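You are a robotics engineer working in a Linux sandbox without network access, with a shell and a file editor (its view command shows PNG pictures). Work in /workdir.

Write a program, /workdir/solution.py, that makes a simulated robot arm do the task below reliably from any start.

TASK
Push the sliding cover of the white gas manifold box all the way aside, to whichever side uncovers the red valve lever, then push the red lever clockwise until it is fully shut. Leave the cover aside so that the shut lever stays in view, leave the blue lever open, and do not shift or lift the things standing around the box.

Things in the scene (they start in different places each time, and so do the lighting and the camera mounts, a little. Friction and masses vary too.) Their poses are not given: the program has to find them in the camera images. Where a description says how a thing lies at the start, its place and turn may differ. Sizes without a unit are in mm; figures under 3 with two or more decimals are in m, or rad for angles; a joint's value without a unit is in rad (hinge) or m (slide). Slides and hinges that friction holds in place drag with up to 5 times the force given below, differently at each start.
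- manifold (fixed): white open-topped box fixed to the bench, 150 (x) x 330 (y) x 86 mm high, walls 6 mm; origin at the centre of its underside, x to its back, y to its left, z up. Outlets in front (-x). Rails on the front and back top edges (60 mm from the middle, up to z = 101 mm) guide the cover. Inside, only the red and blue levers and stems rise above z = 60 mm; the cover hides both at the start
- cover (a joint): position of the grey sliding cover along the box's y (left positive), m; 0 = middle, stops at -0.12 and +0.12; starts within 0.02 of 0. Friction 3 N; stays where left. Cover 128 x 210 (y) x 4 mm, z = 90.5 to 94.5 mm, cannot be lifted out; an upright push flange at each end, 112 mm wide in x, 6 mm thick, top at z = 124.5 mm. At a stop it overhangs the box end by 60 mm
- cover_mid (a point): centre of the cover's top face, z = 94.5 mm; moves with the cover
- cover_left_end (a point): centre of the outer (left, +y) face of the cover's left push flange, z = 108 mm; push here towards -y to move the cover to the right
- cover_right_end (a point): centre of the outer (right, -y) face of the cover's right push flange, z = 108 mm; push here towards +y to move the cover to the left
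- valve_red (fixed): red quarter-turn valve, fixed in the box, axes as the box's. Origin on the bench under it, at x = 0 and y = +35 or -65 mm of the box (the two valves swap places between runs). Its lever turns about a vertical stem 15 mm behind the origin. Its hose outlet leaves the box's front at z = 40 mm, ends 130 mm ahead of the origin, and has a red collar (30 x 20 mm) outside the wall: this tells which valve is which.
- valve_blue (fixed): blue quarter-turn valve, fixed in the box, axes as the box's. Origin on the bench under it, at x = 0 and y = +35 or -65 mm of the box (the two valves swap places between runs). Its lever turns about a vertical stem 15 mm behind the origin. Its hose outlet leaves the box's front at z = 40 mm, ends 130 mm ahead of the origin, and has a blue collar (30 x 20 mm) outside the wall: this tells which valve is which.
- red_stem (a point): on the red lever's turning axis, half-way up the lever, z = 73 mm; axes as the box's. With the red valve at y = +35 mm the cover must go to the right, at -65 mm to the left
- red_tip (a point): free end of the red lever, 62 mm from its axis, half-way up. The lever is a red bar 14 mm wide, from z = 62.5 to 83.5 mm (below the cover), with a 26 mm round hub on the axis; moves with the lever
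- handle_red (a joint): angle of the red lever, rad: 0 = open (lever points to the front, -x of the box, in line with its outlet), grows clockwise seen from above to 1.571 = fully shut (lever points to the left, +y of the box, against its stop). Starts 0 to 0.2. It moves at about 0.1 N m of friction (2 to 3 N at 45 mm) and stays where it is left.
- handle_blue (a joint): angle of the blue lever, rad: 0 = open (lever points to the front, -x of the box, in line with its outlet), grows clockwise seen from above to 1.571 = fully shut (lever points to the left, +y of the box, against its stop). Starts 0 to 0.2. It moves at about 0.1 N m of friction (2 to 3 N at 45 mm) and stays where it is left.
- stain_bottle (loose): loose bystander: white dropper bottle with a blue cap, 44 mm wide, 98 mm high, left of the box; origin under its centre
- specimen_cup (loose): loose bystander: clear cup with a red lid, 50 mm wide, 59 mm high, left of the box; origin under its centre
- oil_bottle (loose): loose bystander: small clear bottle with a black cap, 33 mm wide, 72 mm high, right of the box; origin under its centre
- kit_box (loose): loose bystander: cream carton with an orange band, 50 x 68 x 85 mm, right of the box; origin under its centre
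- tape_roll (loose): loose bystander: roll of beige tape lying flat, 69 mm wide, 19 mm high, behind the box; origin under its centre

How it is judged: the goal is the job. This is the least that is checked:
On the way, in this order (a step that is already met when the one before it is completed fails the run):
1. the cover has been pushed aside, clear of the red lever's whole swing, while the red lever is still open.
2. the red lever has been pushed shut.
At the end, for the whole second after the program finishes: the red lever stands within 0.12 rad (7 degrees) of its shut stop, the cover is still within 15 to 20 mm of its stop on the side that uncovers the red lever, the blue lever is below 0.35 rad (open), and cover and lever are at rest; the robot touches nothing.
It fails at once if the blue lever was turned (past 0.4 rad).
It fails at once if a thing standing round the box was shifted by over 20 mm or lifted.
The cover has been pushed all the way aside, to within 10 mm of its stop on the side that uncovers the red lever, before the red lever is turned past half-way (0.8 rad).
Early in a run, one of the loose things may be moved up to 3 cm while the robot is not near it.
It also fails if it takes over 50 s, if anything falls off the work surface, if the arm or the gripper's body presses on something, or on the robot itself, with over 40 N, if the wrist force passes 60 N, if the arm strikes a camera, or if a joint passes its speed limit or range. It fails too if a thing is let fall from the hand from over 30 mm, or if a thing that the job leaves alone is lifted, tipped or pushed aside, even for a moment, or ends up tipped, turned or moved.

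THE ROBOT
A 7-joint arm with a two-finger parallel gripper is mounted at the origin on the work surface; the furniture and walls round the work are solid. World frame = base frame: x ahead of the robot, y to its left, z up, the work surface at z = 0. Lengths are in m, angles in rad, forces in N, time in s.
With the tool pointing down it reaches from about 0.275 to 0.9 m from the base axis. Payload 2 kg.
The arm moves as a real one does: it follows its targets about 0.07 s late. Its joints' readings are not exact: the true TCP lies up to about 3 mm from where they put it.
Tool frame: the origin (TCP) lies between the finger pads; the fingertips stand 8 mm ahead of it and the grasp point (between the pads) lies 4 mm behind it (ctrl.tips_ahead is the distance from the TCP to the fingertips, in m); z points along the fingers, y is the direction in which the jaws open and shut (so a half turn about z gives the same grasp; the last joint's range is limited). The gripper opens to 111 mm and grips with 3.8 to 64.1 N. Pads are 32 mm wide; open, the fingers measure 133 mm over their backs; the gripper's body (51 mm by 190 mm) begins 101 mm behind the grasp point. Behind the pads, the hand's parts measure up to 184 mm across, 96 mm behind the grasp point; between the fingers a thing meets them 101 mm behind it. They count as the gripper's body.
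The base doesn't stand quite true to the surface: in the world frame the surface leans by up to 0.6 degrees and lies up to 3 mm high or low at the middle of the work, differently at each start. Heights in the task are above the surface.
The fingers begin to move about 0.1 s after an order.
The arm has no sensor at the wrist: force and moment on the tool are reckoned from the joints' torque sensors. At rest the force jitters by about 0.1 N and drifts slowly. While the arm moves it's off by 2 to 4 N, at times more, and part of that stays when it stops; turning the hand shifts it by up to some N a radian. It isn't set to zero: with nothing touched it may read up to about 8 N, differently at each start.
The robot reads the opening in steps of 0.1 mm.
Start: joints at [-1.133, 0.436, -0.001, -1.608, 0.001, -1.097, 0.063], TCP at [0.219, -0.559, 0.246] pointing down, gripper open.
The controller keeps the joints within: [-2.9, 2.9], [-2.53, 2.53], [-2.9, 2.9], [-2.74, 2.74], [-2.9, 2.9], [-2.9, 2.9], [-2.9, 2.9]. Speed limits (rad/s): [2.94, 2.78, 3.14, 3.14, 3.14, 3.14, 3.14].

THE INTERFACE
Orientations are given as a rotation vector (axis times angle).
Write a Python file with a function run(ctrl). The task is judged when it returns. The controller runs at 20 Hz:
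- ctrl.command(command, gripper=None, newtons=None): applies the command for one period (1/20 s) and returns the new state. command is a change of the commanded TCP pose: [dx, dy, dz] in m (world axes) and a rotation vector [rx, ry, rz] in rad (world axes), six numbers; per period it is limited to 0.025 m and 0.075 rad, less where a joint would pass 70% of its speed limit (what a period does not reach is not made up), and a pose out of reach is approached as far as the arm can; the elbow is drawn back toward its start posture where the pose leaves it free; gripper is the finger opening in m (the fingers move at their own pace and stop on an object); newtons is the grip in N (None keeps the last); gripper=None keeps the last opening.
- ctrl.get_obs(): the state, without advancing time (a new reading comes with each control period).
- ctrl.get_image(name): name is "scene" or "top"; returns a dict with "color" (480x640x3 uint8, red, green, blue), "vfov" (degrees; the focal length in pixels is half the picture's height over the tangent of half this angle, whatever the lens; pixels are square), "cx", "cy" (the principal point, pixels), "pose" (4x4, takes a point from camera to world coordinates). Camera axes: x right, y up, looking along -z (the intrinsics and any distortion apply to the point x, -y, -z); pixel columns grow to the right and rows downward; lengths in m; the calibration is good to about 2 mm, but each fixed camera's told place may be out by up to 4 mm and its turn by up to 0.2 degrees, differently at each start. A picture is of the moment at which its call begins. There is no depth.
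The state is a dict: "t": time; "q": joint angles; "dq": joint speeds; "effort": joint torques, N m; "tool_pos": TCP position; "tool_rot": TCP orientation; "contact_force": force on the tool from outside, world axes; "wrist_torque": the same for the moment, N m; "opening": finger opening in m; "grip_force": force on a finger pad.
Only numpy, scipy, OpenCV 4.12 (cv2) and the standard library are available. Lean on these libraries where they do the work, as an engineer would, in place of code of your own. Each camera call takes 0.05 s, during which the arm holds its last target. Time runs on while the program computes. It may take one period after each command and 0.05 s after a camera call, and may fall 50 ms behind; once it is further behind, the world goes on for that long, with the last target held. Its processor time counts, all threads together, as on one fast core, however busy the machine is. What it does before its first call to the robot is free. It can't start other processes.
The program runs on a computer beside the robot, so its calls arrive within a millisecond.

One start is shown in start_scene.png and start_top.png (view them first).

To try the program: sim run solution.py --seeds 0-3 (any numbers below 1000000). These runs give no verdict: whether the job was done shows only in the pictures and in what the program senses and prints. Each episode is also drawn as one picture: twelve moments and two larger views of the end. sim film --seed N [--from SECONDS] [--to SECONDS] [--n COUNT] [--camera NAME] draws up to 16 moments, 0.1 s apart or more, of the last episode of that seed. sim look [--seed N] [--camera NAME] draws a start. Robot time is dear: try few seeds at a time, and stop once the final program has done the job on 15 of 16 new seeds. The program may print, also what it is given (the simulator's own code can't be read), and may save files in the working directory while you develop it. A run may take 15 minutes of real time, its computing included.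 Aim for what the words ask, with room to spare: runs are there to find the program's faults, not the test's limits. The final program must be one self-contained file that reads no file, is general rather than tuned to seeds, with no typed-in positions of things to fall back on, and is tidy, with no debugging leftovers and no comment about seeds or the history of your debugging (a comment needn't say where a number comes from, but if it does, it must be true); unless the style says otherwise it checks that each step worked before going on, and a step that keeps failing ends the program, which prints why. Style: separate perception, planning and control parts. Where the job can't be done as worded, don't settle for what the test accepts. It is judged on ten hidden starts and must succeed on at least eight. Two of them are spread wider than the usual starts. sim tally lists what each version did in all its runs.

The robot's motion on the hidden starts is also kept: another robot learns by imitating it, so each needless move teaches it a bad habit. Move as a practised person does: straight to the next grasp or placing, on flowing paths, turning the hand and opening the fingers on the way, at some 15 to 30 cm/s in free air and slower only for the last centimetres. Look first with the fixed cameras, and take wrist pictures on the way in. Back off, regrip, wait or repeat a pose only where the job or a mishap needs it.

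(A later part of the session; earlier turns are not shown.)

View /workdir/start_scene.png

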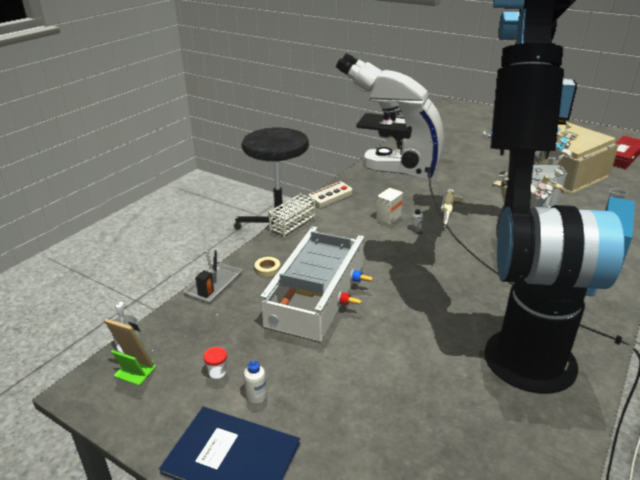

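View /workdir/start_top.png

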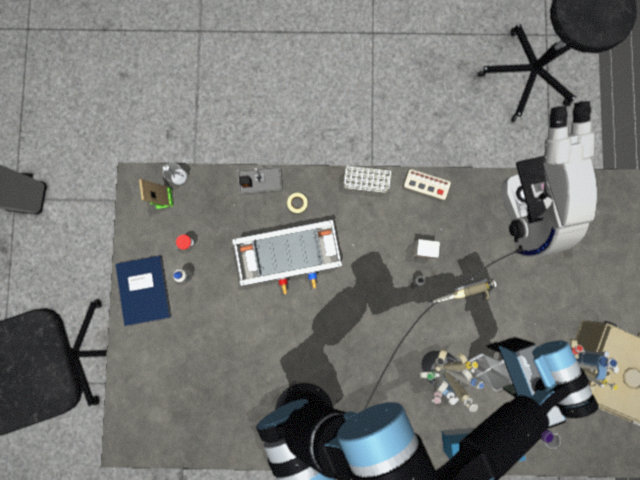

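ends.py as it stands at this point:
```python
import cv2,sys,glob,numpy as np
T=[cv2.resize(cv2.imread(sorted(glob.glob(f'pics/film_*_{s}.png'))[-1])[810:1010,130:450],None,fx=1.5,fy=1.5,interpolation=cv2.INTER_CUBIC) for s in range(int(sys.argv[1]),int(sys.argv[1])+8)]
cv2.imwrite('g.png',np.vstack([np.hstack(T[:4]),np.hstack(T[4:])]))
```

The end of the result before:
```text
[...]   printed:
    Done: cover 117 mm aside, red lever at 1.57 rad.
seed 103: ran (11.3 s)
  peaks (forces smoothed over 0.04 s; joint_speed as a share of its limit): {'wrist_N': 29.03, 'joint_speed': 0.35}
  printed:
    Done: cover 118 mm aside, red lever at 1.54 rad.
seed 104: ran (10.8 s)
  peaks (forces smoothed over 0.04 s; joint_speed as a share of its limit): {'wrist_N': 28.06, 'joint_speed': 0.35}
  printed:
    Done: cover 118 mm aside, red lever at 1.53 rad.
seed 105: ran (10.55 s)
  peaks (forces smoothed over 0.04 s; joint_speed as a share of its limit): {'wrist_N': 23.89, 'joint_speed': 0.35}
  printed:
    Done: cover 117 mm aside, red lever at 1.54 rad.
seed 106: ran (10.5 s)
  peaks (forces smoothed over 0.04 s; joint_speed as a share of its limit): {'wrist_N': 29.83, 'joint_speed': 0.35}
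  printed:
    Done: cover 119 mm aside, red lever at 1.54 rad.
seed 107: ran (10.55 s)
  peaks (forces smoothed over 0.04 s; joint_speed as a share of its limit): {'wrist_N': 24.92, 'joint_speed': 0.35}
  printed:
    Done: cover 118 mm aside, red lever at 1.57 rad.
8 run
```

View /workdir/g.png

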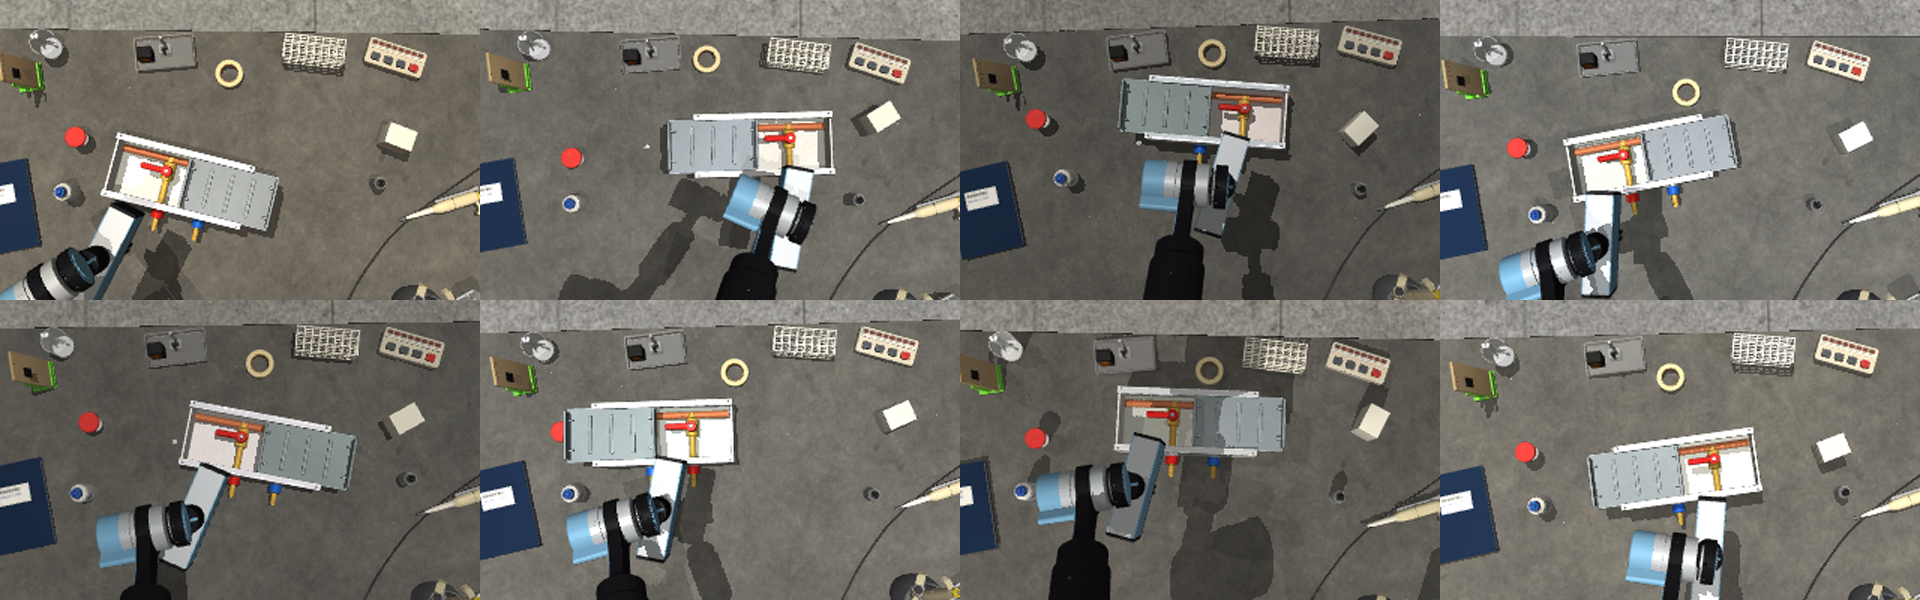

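```bash
cd /workdir; sim run solution.py --seeds 108-115 | grep -v drawn; python3 ends.py 108; sim film --seed 104 --from 2 --to 9 --n 12; sim tally; cat solution.py
```

View /workdir/g.png

```text
seed 108: ran (10.6 s)
  peaks (forces smoothed over 0.04 s; joint_speed as a share of its limit): {'wrist_N': 24.02, 'joint_speed': 0.36}
  printed:
    Done: cover 117 mm aside, red lever at 1.54 rad.
seed 109: ran (10.15 s)
  peaks (forces smoothed over 0.04 s; joint_speed as a share of its limit): {'wrist_N': 20.08, 'joint_speed': 0.35}
  printed:
    Done: cover 119 mm aside, red lever at 1.54 rad.
seed 110: ran (11.1 s)
  peaks (forces smoothed over 0.04 s; joint_speed as a share of its limit): {'wrist_N': 27.51, 'joint_speed': 0.34}
  printed:
    Done: cover 117 mm aside, red lever at 1.57 rad.
seed 111: ran (10.2 s)
  peaks (forces smoothed over 0.04 s; joint_speed as a share of its limit): {'wrist_N': 23.21, 'joint_speed': 0.35}
  printed:
    Done: cover 119 mm aside, red lever at 1.57 rad.
seed 112: ran (11.1 s)
  peaks (forces smoothed over 0.04 s; joint_speed as a share of its limit): {'wrist_N': 19.92, 'joint_speed': 0.34}
  printed:
    Done: cover 117 mm aside, red lever at 1.57 rad.
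seed 113: ran (10.1 s)
  peaks (forces smoothed over 0.04 s; joint_speed as a share of its limit): {'wrist_N': 20.71, 'joint_speed': 0.35}
  printed:
    Done: cover 118 mm aside, red lever at 1.57 rad.
seed 114: ran (10.35 s)
  peaks (forces smoothed over 0.04 s; joint_speed as a share of its limit): {'wrist_N': 23.25, 'joint_speed': 0.36}
  printed:
    Done: cover 118 mm aside, red lever at 1.54 rad.
seed 115: ran (10.65 s)
  peaks (forces smoothed over 0.04 s; joint_speed as a share of its limit): {'wrist_N': 28.01, 'joint_speed': 0.36}
  printed:
    Done: cover 118 mm aside, red lever at 1.54 rad.
8 run
picture: /workdir/pics/part_0_104.png
version 1, grab.py: 6 runs, on seeds 0-5; peak wrist force 0 N, highest fall 0 mm, largest shift of a thing to be left alone 0 mm
version 2, probe.py: 1 runs, on seeds 0; peak wrist force 1 N, highest fall 0 mm, largest shift of a thing to be left alone 0 mm
version 3, dev.py: 2 runs, on seeds 0-1; peak wrist force 29 N, highest fall 0 mm, largest shift of a thing to be left alone 0 mm
version 4, dev.py: 4 runs, on seeds 2-5; peak wrist force 27 N, highest fall 0 mm, largest shift of a thing to be left alone 0 mm
version 5, fault.py: 1 runs, on seeds 5; peak wrist force 47 N, highest fall 0 mm, largest shift of a thing to be left alone 0 mm
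version 6, solution.py as it stands: 16 runs, on seeds 100-115; peak wrist force 30 N, highest fall 0 mm, largest shift of a thing to be left alone 0 mm
"""Slide the manifold's cover aside and push the red valve lever shut.

The closed fingers serve as a pusher. The overhead camera finds the box, the
cover and the lever; both end stops are found by feel. Lengths are in m.
"""
from dataclasses import dataclass, replace

import cv2
import numpy as np
from scipy.interpolate import CubicHermiteSpline
from scipy.ndimage import gaussian_filter1d, map_coordinates
from scipy.optimize import least_squares
from scipy.spatial.transform import Rotation

# The manifold, in its own frame (x to its back, y to its left).
BOX_HALF_X, BOX_HALF_Y, WALL_TOP = 0.075, 0.165, 0.086
RAIL_INNER, RAIL_TOP = 0.060, 0.101
COVER_HALF, COVER_STOP, FLANGE_MID = 0.105, 0.120, 0.108
VALVE_LEFT, VALVE_RIGHT = 0.035, -0.065
COLLAR_X, COLLAR_Z = -0.089, 0.040
STEM_X = 0.015
LEVER_HALF_WIDTH, LEVER_TOP, LEVER_SHUT = 0.007, 0.0835, np.pi / 2

# The closed fingers: half their width (tool x) and thickness (tool y).
FINGER_HALF_WIDTH, FINGER_HALF_THICK = 0.016, 0.011

PERIOD = 0.05
ATTEMPTS = 3


class StepFailed(Exception):
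    """A step did not work; the message says why."""


def turned(points, angle):
    """Points (..., 3) turned about the vertical."""
    return np.asarray(points, float) @ Rotation.from_euler("z", angle).as_matrix().T


@dataclass(frozen=True)
class Box:
    """Where the manifold stands and which of its two valves is the red one."""
    x: float
    y: float
    yaw: float
    red_y: float

    @property
    def side(self):
        """Direction along the box's y in which the cover has to go."""
        return -1.0 if self.red_y == VALVE_LEFT else 1.0

    def to_world(self, points):
        return turned(points, self.yaw) + [self.x, self.y, 0.0]

    def to_local(self, points):
        return turned(np.asarray(points) - [self.x, self.y, 0.0], -self.yaw)


# ---------------------------------------------------------------- perception

class View:
    """One calibrated picture."""

    def __init__(self, image):
        self.rgb = image["color"]
        self.focal = self.rgb.shape[0] / 2 / np.tan(np.radians(image["vfov"]) / 2)
        self.centre = np.array([image["cx"], image["cy"]])
        self.axes = image["pose"][:3, :3] * [1, -1, -1]
        self.eye = image["pose"][:3, 3]

    def project(self, points):
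        seen = (points - self.eye) @ self.axes
        return self.centre + self.focal * seen[..., :2] / seen[..., 2:]

    def on_plane(self, pixel, height):
        ray = self.axes @ np.append((pixel - self.centre) / self.focal, 1.0)
        return self.eye + ray * (height - self.eye[2]) / ray[2]

    def colours(self, points):
        """Interpolated colours at world points (..., 3)."""
        u, v = np.moveaxis(self.project(points), -1, 0)
        return np.stack([map_coordinates(self.rgb[..., c], [v, u], float, order=1)
                         for c in range(3)], -1)

    def blobs(self, mask, height):
        """Centres of the patches of a mask, taken to lie at the given height."""
        _, _, stats, centres = cv2.connectedComponentsWithStats(mask.astype(np.uint8))
        return [self.on_plane(c, height)
                for c, s in zip(centres[1:], stats[1:]) if s[cv2.CC_STAT_AREA] >= 10]


def grid(xs, ys, z):
    """Points (len(xs), len(ys), 3) on a level plane."""
    x, y = np.meshgrid(xs, ys, indexing="ij")
    return np.stack([x, y, np.full_like(x, z)], -1)


def is_red(rgb):
    r, g, b = np.moveaxis(rgb.astype(float), -1, 0)
    return (r > 1.9 * g + 10) & (r > 1.9 * b + 10) & (g - b < 0.2 * (r - b))


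def is_blue(rgb):
    r, g, b = np.moveaxis(rgb.astype(float), -1, 0)
    return (b > 2.0 * r + 10) & (b > 1.3 * g + 10)


def rail_contrast(view, box):
    """How much brighter the two rails are than the bench beside them."""
    ys = np.linspace(-0.15, 0.15, 21)
    mid = (RAIL_INNER + BOX_HALF_X) / 2
    rails = view.colours(box.to_world(grid([-mid, mid], ys, RAIL_TOP))).min(-1)
    bench = view.colours(box.to_world(grid([-0.1, 0.1], ys, RAIL_TOP))).min(-1)
    return np.median(rails - bench, axis=1).min()


def collar_guesses(view):
    """A rough box pose for each red and blue patch spaced like the two collars."""
    blues = view.blobs(is_blue(view.rgb), COLLAR_Z)
    for red in view.blobs(is_red(view.rgb), COLLAR_Z):
        for blue in blues:
            if abs(np.linalg.norm(red - blue) - (VALVE_LEFT - VALVE_RIGHT)) > 0.015:
                continue
            for left, right, red_y in ((red, blue, VALVE_LEFT), (blue, red, VALVE_RIGHT)):
                along = left - right
                yaw = np.arctan2(-along[0], along[1])
                origin = left - turned([COLLAR_X, VALVE_LEFT, 0.0], yaw)
                yield Box(origin[0], origin[1], yaw, red_y)


def fit_outline(view, box, search):
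    """Lay the box's outline on the white-to-bench edges nearby; also gives the misfit."""
    long_side, short_side = np.linspace(-0.155, 0.155, 32), np.linspace(-0.055, 0.055, 12)
    points, normals = [], []
    for sign in (-1.0, 1.0):
        points += [grid([sign * BOX_HALF_X], long_side, RAIL_TOP)[0],
                   grid(short_side, [sign * BOX_HALF_Y], WALL_TOP)[:, 0]]
        normals += [[sign, 0, 0]] * len(long_side) + [[0, sign, 0]] * len(short_side)
    points, normals = np.vstack(points), np.array(normals)
    offsets = np.arange(-search, search, 0.0005)
    probes = box.to_world(points[:, None] + offsets[:, None] * normals[:, None])
    slope = gaussian_filter1d(view.colours(probes).min(-1), 3, axis=1, order=1)
    edges = probes[np.arange(len(points)), slope.argmin(1)]

    def misfit(p):
        return ((Box(*p[:3], box.red_y).to_local(edges) - points) * normals).sum(1) - p[3]

    # The fourth unknown is the bloom that widens a bright thing on all sides.
    fit = least_squares(misfit, [box.x, box.y, box.yaw, 0.0], loss="soft_l1", f_scale=0.001)
    return Box(*fit.x[:3], box.red_y), np.median(np.abs(fit.fun))


def find_box(view):
    """The box's pose, or None."""
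    box = max(collar_guesses(view), key=lambda b: rail_contrast(view, b), default=None)
    if box is None:
        return None
    for search in (0.012, 0.006):
        box, misfit = fit_outline(view, box, search)
    return box if misfit < 0.002 and rail_contrast(view, box) > 25 else None


def find_cover(view, box):
    """How far the cover has gone towards its goal, or None.

    The copper pipe along the back of the box shows up to the flange to be pushed.
    """
    along = np.arange(-0.145, 0.050, 0.001)
    strip = grid(np.arange(0.030, 0.056, 0.002), box.side * along, FLANGE_MID)
    r, _, b = np.moveaxis(view.colours(box.to_world(strip)), -1, 0)
    copper = gaussian_filter1d(((r - b) / (r + b + 20)).max(0), 1.5)
    if copper.max() < 0.2:
        return None
    threshold = (copper.max() + copper.min()) / 2
    return along[copper > threshold][-1] + COVER_HALF


def find_lever(view, box):
    """The red lever's angle, or None."""
    span = np.arange(-0.060, 0.060, 0.0015)
    spokes = grid(span, span, 0.0).reshape(-1, 3)
    radius = np.linalg.norm(spokes, axis=1)
    spokes = spokes[(radius > 0.025) & (radius < 0.058)]
    red = is_red(view.colours(box.to_world(spokes + [STEM_X, box.red_y, LEVER_TOP])))
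    if red.sum() < 50:
        return None
    return np.median(np.arctan2(spokes[red, 1], -spokes[red, 0]))


def find_box_and_cover(view):
    box = find_box(view)
    cover = None if box is None else find_cover(view, box)
    return None if cover is None else (box, cover)


def look(ctrl, finder, what):
    """Apply a finder to fresh overhead pictures until it succeeds."""
    for _ in range(ATTEMPTS):
        found = finder(View(ctrl.get_image("top")))
        if found is not None:
            return found
    raise StepFailed(f"cannot see {what}")


# ------------------------------------------------------------------ planning
# A pose is [x, y, z, yaw] of the fingertips, pointing down.

MIN_REACH = 0.30            # nearest the hand comes to the base axis
CLEAR_Z = 0.150             # above the flanges and the things round the box
COVER_PUSH_Z = 0.103        # beside a flange, above the walls and levers
LEVER_PUSH_Z = 0.074        # beside the lever, above the valve bodies
# Before the sweep the fingers stand here from the stem. Swung about the stem they
# clear the hub and the front rail, and push with their outer edge, far out on the lever.
LEVER_STANCE = np.array([-0.032, -0.028, 0.0])
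PUSH_X = STEM_X + LEVER_STANCE[0]
PUSH_EDGE = LEVER_STANCE[:2] + [-FINGER_HALF_WIDTH, FINGER_HALF_THICK]
PUSH_RADIUS = np.linalg.norm(PUSH_EDGE)
SWING_LEAD = np.arctan(PUSH_EDGE[1] / PUSH_EDGE[0]) - np.arcsin(LEVER_HALF_WIDTH / PUSH_RADIUS)
SHUT_SWING = LEVER_SHUT + SWING_LEAD

FLANGE_GAP = 0.018          # the fingers come down this far behind the flange
FEEL_LENGTH = 0.008         # a push slows down this far before the expected stop
OVERTRAVEL = 0.026          # and may aim this far past it, as the arm gives under load

FREE_SPEED, NEAR_SPEED, MEET_SPEED, FEEL_SPEED = 0.30, 0.15, 0.06, 0.025
ACCELERATION, TURN_SPEED = 0.7, 1.2
STEP = 0.001                # spacing of a path's samples


def box_pose(box, x, y, z, turn=0.0):
    return np.append(box.to_world([x, y, z]), box.yaw + turn)


def cover_pose(box, travel, z=COVER_PUSH_Z):
    """Fingers against the flange when the cover has gone `travel` towards its goal."""
    return box_pose(box, PUSH_X, box.side * (travel - COVER_HALF - FINGER_HALF_THICK), z)


def lever_pose(box, swing, z=LEVER_PUSH_Z):
    """Fingers swung clockwise about the stem; the lever's angle is SWING_LEAD less."""
    x, y, _ = turned(LEVER_STANCE, -swing)
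    return box_pose(box, STEM_X + x, box.red_y + y, z, -swing)


def shifted(pose, box, x):
    """A pose moved towards the box's back."""
    return pose + np.append(turned([x, 0.0, 0.0], box.yaw), 0.0)


def raised(pose, z):
    return np.array([pose[0], pose[1], z, pose[3]])


@dataclass(frozen=True)
class Push:
    """A timed path that ends by pressing along `direction` on a stop expected at `stop`."""
    poses: np.ndarray
    stop: np.ndarray
    direction: np.ndarray

    def beyond_stop(self, point):
        return (point - self.stop) @ self.direction


class Path:
    """Straight legs with rounded corners, each leg with its own top speed."""

    def __init__(self, start):
        self.poses, self.speeds, self.roundings = [np.array(start)], [0.0], [0.0]

    def to(self, pose, speed, rounding=0.0):
        """Add a leg; `rounding` is how far before and after its end the corner is cut."""
        if np.linalg.norm((pose - self.poses[-1])[:3]) > STEP / 10:
            self.poses.append(pose)
            self.speeds.append(speed)
            self.roundings.append(rounding)
        return self

    def outline(self):
        """Rows of pose and top speed along the rounded path."""
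        poses = np.array(self.poses)
        lengths = np.linalg.norm(np.diff(poses[:, :3], axis=0), axis=1)
        rows = [np.append(poses[0], self.speeds[1])]
        for i in range(1, len(poses) - 1):
            cuts = [min(self.roundings[i] / lengths[leg],
                        0.5 if self.roundings[other] else 0.9)
                    for leg, other in ((i - 1, i - 1), (i, i + 1))]
            corner = np.append(poses[i], min(self.speeds[i:i + 2]))
            entry = np.append(poses[i] + cuts[0] * (poses[i - 1] - poses[i]), self.speeds[i])
            leave = np.append(poses[i] + cuts[1] * (poses[i + 1] - poses[i]), self.speeds[i + 1])
            t = np.linspace(0, 1, 40)[:, None]
            rows.extend((1 - t) ** 2 * entry + 2 * t * (1 - t) * corner + t ** 2 * leave)
        return np.array(rows + [np.append(poses[-1], self.speeds[-1])])

    def timed(self):
        """One pose per control period, from rest to rest, within the speed limits."""
        rows = self.outline()
        run = np.append(0, np.cumsum(np.linalg.norm(np.diff(rows[:, :3], axis=0), axis=1)))
        s, ds = np.linspace(0, run[-1], int(run[-1] / STEP) + 5, retstep=True)
        rows = np.column_stack([np.interp(s, run, column) for column in rows.T])
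        heading = np.gradient(rows[:, :4], ds, axis=0)
        bend = np.linalg.norm(np.gradient(heading[:, :3], ds, axis=0), axis=1)
        speed = np.min([rows[:, 4], np.sqrt(ACCELERATION / (bend + 1e-6)),
                        TURN_SPEED / (np.abs(heading[:, 3]) + 1e-6)], axis=0)
        speed[[0, -1]] = 0.0
        gain = 2 * ACCELERATION * s
        squared = np.minimum(np.minimum.accumulate(speed ** 2 - gain) + gain,
                             np.minimum.accumulate((speed ** 2 + gain)[::-1])[::-1] - gain)
        speed = np.sqrt(np.maximum(squared, 0.0))
        times = np.append(0, np.cumsum(2 * ds / (speed[1:] + speed[:-1])))
        ticks = np.arange(1, int(times[-1] / PERIOD) + 2) * PERIOD
        along = CubicHermiteSpline(times, s, speed)(np.minimum(ticks, times[-1]))
        return np.column_stack([np.interp(along, s, column) for column in rows[:, :4].T])


def plan_cover_push(start, box, travel):
    """From the open air down behind the flange and on into the cover's stop."""
    above = cover_pose(box, travel - FLANGE_GAP, CLEAR_Z + 0.015)
    slow_from = COVER_STOP - FEEL_LENGTH
    path = Path(start)
    # Stay high until the hand has left whatever stands below its start.
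    path.to(raised((start + above) / 2, max(start[2], above[2])), FREE_SPEED, 0.15)
    path.to(above, FREE_SPEED, 0.045)
    path.to(raised(above, COVER_PUSH_Z), NEAR_SPEED, 0.012)
    path.to(cover_pose(box, min(travel + 0.005, slow_from)), MEET_SPEED)
    path.to(cover_pose(box, slow_from), NEAR_SPEED)
    path.to(cover_pose(box, COVER_STOP + OVERTRAVEL), FEEL_SPEED)
    return Push(path.timed(), cover_pose(box, COVER_STOP)[:3], turned([0, box.side, 0], box.yaw))


def plan_lever_push(start, box):
    """Down beside the open lever, round with it, and squarely into its stop."""
    stance, shut = lever_pose(box, 0.0), lever_pose(box, SHUT_SWING)
    slow_from = SHUT_SWING - FEEL_LENGTH / PUSH_RADIUS
    path = Path(start)
    path.to(raised(stance, start[2]), NEAR_SPEED, 0.010)
    path.to(stance, NEAR_SPEED, 0.004)
    for swing in np.linspace(0.1, SHUT_SWING, 70):
        path.to(lever_pose(box, swing), MEET_SPEED if swing < slow_from else FEEL_SPEED)
    path.to(shifted(shut, box, x=OVERTRAVEL), FEEL_SPEED)
    return Push(path.timed(), shut[:3], turned([1, 0, 0], box.yaw))


def plan_retreat(start, tips, box, push):
    """Off the thing pushed, up, and out over the box's front, which frees the camera's view."""
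    off = np.append(tips - 0.005 * push.direction, start[3])
    height = max(CLEAR_Z, off[2])
    out = raised(shifted(off, box, x=-0.15), height + 0.02)
    out[:2] *= max(1.0, MIN_REACH / np.linalg.norm(out[:2]))
    path = Path(start).to(off, NEAR_SPEED, 0.006)
    path.to(raised(off, height), FREE_SPEED, 0.035)
    return path.to(out, FREE_SPEED).timed()


# ------------------------------------------------------------------- control

STOP_WINDOW = 0.016         # a stop may be this far from where the camera puts it
STOP_FORCE = 7.0            # rise over the sliding force that marks a stop, N
FIRM_STOP_FORCE = 16.0      # the same on a repeated try: more than any friction, N
CRASH_FORCE = 42.0          # force that halts a push wherever it is, N


class Arm:
    """Streams poses to the robot with the fingers shut, and feels for stops."""

    def __init__(self, ctrl):
        self.ctrl = ctrl
        self.state = ctrl.get_obs()
        self.rotation = Rotation.from_rotvec(self.state["tool_rot"])
        x_axis = self.rotation.apply([1, 0, 0])
        self.target = np.append(self.tips, np.arctan2(x_axis[1], x_axis[0]))
        self.idle_force = self.state["contact_force"]

    @property
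    def tips(self):
        return self.state["tool_pos"] - [0.0, 0.0, self.ctrl.tips_ahead]

    def step(self, pose):
        rotation = Rotation.from_euler("xz", [np.pi, pose[3]])
        change = np.append((pose - self.target)[:3], (rotation * self.rotation.inv()).as_rotvec())
        self.state = self.ctrl.command(change, gripper=0.0, newtons=40.0)
        self.target, self.rotation = pose, rotation

    def move(self, poses):
        for pose in poses:
            self.step(pose)

    def push(self, push, stop_force):
        """Follow a push until the fingers stall against a rising force.

        Tells whether that happened where the stop was expected.
        """
        progress, resistance = [], []
        for pose in push.poses:
            self.step(pose)
            force = self.state["contact_force"] - self.idle_force
            progress.append(push.beyond_stop(self.tips))
            resistance.append(-force @ push.direction)
            near_stop = np.linalg.norm(self.tips - push.stop) < STOP_WINDOW
            if np.linalg.norm(force) > CRASH_FORCE:
                return near_stop
            stalled = np.ptp(progress[-3:]) < 0.5 * FEEL_SPEED * PERIOD
            if near_stop and stalled and resistance[-1] - min(resistance[-10:]) > stop_force:
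                return True
        return False


# ---------------------------------------------------------------------- task

COVER_TOLERANCE, LEVER_TOLERANCE = 0.009, 0.08


def shut_red_valve(ctrl):
    arm = Arm(ctrl)
    seen_box, travel = look(ctrl, find_box_and_cover, "the box and its cover")
    box, cover_aside, stop_force = seen_box, False, STOP_FORCE
    for _ in range(ATTEMPTS):
        if not cover_aside:
            push = plan_cover_push(arm.target, box, travel)
            cover_aside = arm.push(push, stop_force)
            if cover_aside:
                # The stop, as felt, gives the box's place along y better than the camera.
                dx, dy, _ = push.beyond_stop(arm.tips) * push.direction
                box = replace(box, x=box.x + dx, y=box.y + dy)
        if cover_aside:
            push = plan_lever_push(arm.target, box)
            arm.push(push, stop_force)
        arm.move(plan_retreat(arm.target, arm.tips, box, push))

        travel = look(ctrl, lambda view: find_cover(view, seen_box), "the cover")
        cover_aside = travel > COVER_STOP - COVER_TOLERANCE
        if cover_aside:
            angle = look(ctrl, lambda view: find_lever(view, seen_box), "the red lever")
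            if angle > LEVER_SHUT - LEVER_TOLERANCE:
                print(f"Done: cover {travel * 1000:.0f} mm aside, red lever at {angle:.2f} rad.")
                return
            trouble = f"the red lever stands at {angle:.2f} rad, short of shut"
        else:
            trouble = f"the cover is only {travel * 1000:.0f} mm aside"
        print(f"Not done: {trouble}.")
        stop_force = FIRM_STOP_FORCE
    raise StepFailed(f"after {ATTEMPTS} tries {trouble}")


def run(ctrl):
    try:
        shut_red_valve(ctrl)
    except StepFailed as failure:
        print(f"Stopped: {failure}.")
```

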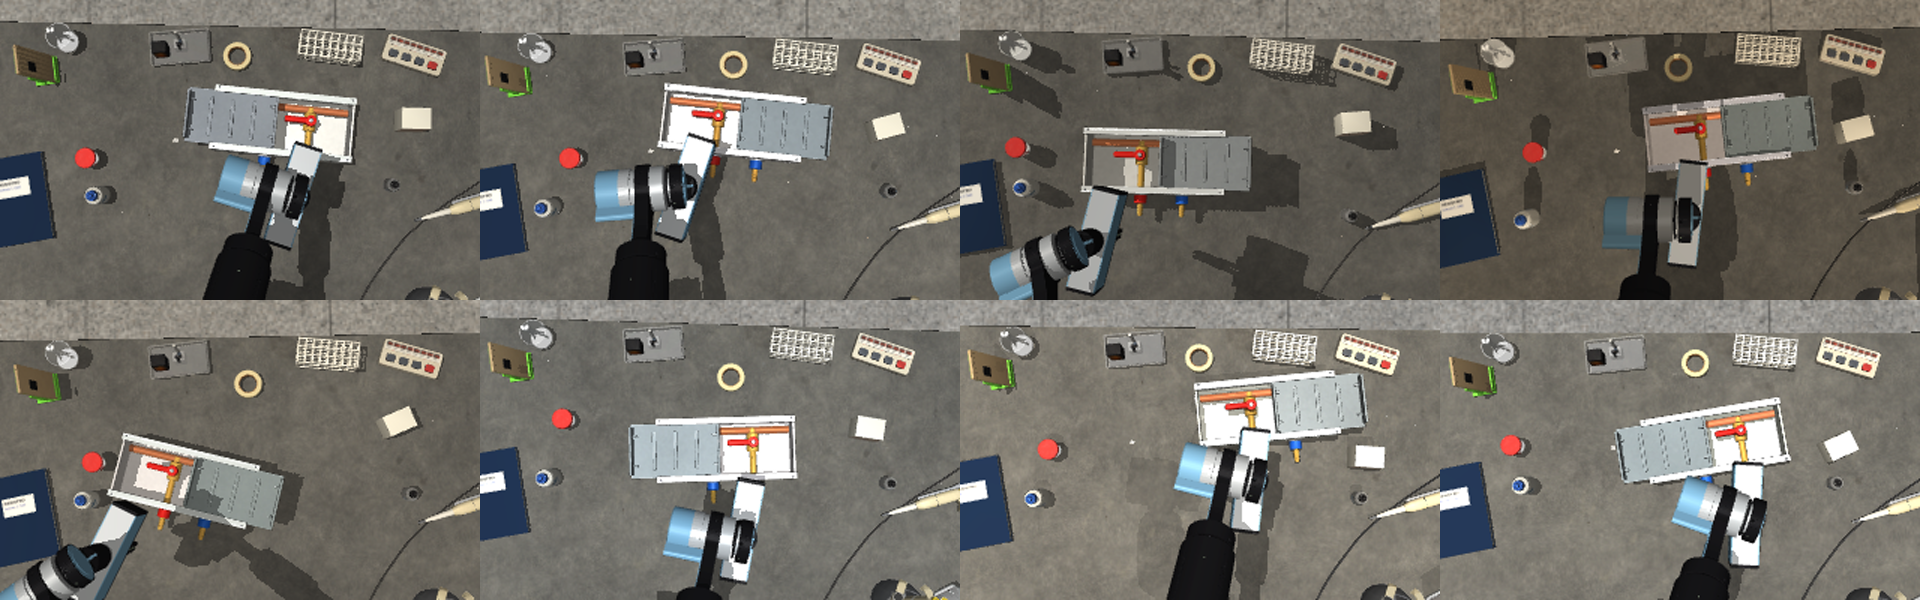

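```bash
cd /workdir; cat > t3.py <<'E'
from solution import *
import pickle,glob
rng=np.random.default_rng(0);bad=0;n=0;E=[];C=[]
for f in sorted(glob.glob('data/g*')):
    im=pickle.load(open(f,'rb'))['top'];v=View(im);b,c=find_box_and_cover(v)
    Q=np.array([[.077,.167,.1],[.077,-.167,.1],[-.077,-.167,.1],[-.077,.167,.1]])
    m=np.zeros((480,640),np.uint8);cv2.fillPoly(m,[v.project(b.to_world(Q)).round().astype(np.int32)],1)
    cv2.fillPoly(m,[v.project(b.to_world([[-.07,.06,.04],[-.07,-.09,.04],[-.135,-.09,.04],[-.135,.06,.04]])).round().astype(np.int32)],1)
    bg=im['color'].copy();bg[cv2.dilate(m,np.ones((7,7)))>0]=np.median(bg[300:330,200:260],(0,1))
    for k in range(40):
        nb=Box(rng.uniform(.58,.66),rng.uniform(-.17,.15),rng.uniform(-.4,.4),b.red_y)
        if nb.to_world(Q)[:,0].max()>.765: continue
        H=cv2.getPerspectiveTransform(v.project(b.to_world(Q)).astype('f'),v.project(nb.to_world(Q)).astype('f'))
        w=cv2.warpPerspective(m.astype('f'),H,(640,480))[...,None]
        img=(w*cv2.warpPerspective(im['color'],H,(640,480))+(1-w)*bg)*rng.uniform(.5,1.3)*rng.uniform(.92,1.08,3)
        u=View({**im,'color':img.clip(0,255).astype(np.uint8)});r=find_box_and_cover(u);n+=1
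        if r is None or r[0].red_y!=b.red_y: bad+=1;print('miss',nb);continue
        E.append(np.abs([r[0].x-nb.x,r[0].y-nb.y,r[0].yaw-nb.yaw,r[1]-c]));C.append(rail_contrast(u,r[0]))
print(n,bad,np.max(E,0).round(4),min(C))
E
python3 t3.py
```

```text
211 0 [0.0018 0.0139 0.0029 0.015 ] 34.223951576110295
```

```bash
cd /workdir; sed -i 's/^        E.append/        if abs(r[0].y-nb.y)>.002: print(f[-8:],np.round([nb.x,nb.y,nb.yaw,r[0].y-nb.y],3)); T.append(u.colours(nb.to_world(grid(np.arange(.13,-.14,-.001),np.arange(.24,-.24,-.001),.09))).astype(np.uint8)[...,::-1])\n        E.append/; s/^rng=/T=[];rng=/' t3.py; echo "cv2.imwrite('g.png',np.hstack(T[:4]))" >> t3.py; python3 t3.py
```

View /workdir/g.png

```text
0353.pkl [ 0.629 -0.161  0.175 -0.003]
0353.pkl [ 0.611 -0.15   0.181 -0.002]
5016.pkl [ 0.614  0.146 -0.068  0.002]
0026.pkl [ 0.601 -0.101  0.279 -0.003]
0026.pkl [ 0.641 -0.079  0.214 -0.002]
0026.pkl [ 0.6   -0.15   0.081 -0.003]
0026.pkl [ 0.645 -0.059  0.153 -0.002]
0026.pkl [ 0.628 -0.139  0.298 -0.003]
0026.pkl [ 0.611 -0.136  0.037 -0.003]
0026.pkl [ 0.592 -0.087  0.117 -0.002]
0026.pkl [ 0.586 -0.125  0.058 -0.003]
5415.pkl [ 0.66  -0.145  0.166 -0.014]
211 0 [0.0018 0.0139 0.0029 0.015 ] 34.223951576110295
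```

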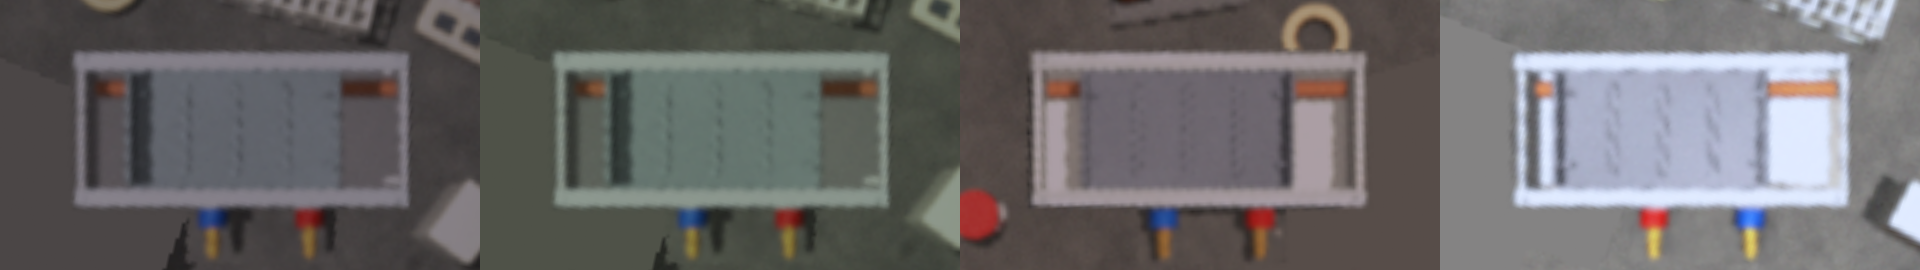

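```bash
cd /workdir; sed -i 's/abs(r\[0\].y-nb.y)>.002: /abs(r[0].y-nb.y)>.005: g=max(collar_guesses(u),key=lambda q:rail_contrast(u,q));print("guess",nb.to_local([g.x,g.y,0]),g.yaw-nb.yaw,fit_outline(u,g,.008)[0].y-nb.y);/' t3.py; python3 t3.py
```

View /workdir/g.png

```text
guess [ 0.00311565 -0.0155352   0.        ] -0.0013606446728686716 -0.017139816283376685
5415.pkl [ 0.66  -0.145  0.166 -0.014]
211 0 [0.0018 0.0139 0.0029 0.015 ] 34.223951576110295
```

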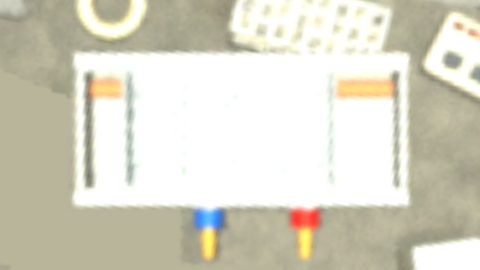

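```bash
cd /workdir; sed -i 's/print("guess",/print([(nb.to_local(p)*1000).round() for k in(is_red,is_blue) for p in u.blobs(k(u.rgb),.04) if np.linalg.norm(p[:2]-[nb.x,nb.y])<.2],[(nb.to_local([q.x,q.y,0]).round(3),round(rail_contrast(u,q))) for q in collar_guesses(u)],(nb.to_local(u.eye)).round(3),(b.to_local(u.eye)).round(3));print("guess",/' t3.py; python3 t3.py; python3 - <<'E'
from solution import *
import pickle,glob
for f in sorted(glob.glob('data/g*')):
    im=pickle.load(open(f,'rb'))['top'];b,c=find_box_and_cover(View(im));o=[]
    for g in(.4,.6,1.2,1.4,1.6):
        r=find_box_and_cover(View({**im,'color':(im['color']*g).clip(0,255).astype(np.uint8)}))
        o.append(None if r is None else round(1000*float(np.hypot(r[0].x-b.x,r[0].y-b.y)),1))
    print(o)
E
```

```text
[array([-86., -72.,  40.]), array([-86.,  20.,  40.]), array([-86.,  36.,  40.])] [(array([-0.175, -0.037,  0.   ]), -75), (array([ 0.003, -0.016,  0.   ]), 54), (array([-0.175, -0.037,  0.   ]), -77), (array([0.003, 0.001, 0.   ]), 45), (array([-0.091,  0.492,  0.   ]), -3), (array([-0.044,  0.668,  0.   ]), -4)] [-0.141  0.139  1.399] [-0.059 -0.014  1.399]
guess [ 0.00311565 -0.0155352   0.        ] -0.0013606446728686716 -0.017139816283376685
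5415.pkl [ 0.66  -0.145  0.166 -0.014]
211 0 [0.0018 0.0139 0.0029 0.015 ] 34.223951576110295
[0.0, 0.0, 0.0, 0.6, 0.5]
[0.0, 0.0, 0.2, 0.2, 10.4]
[0.0, 0.1, 0.1, 0.2, 0.4]
[0.0, 0.0, 0.1, 0.4, 1.2]
[0.0, 0.0, 0.0, 0.3, 0.5]
[0.0, 0.0, 0.1, 8.9, None]
```

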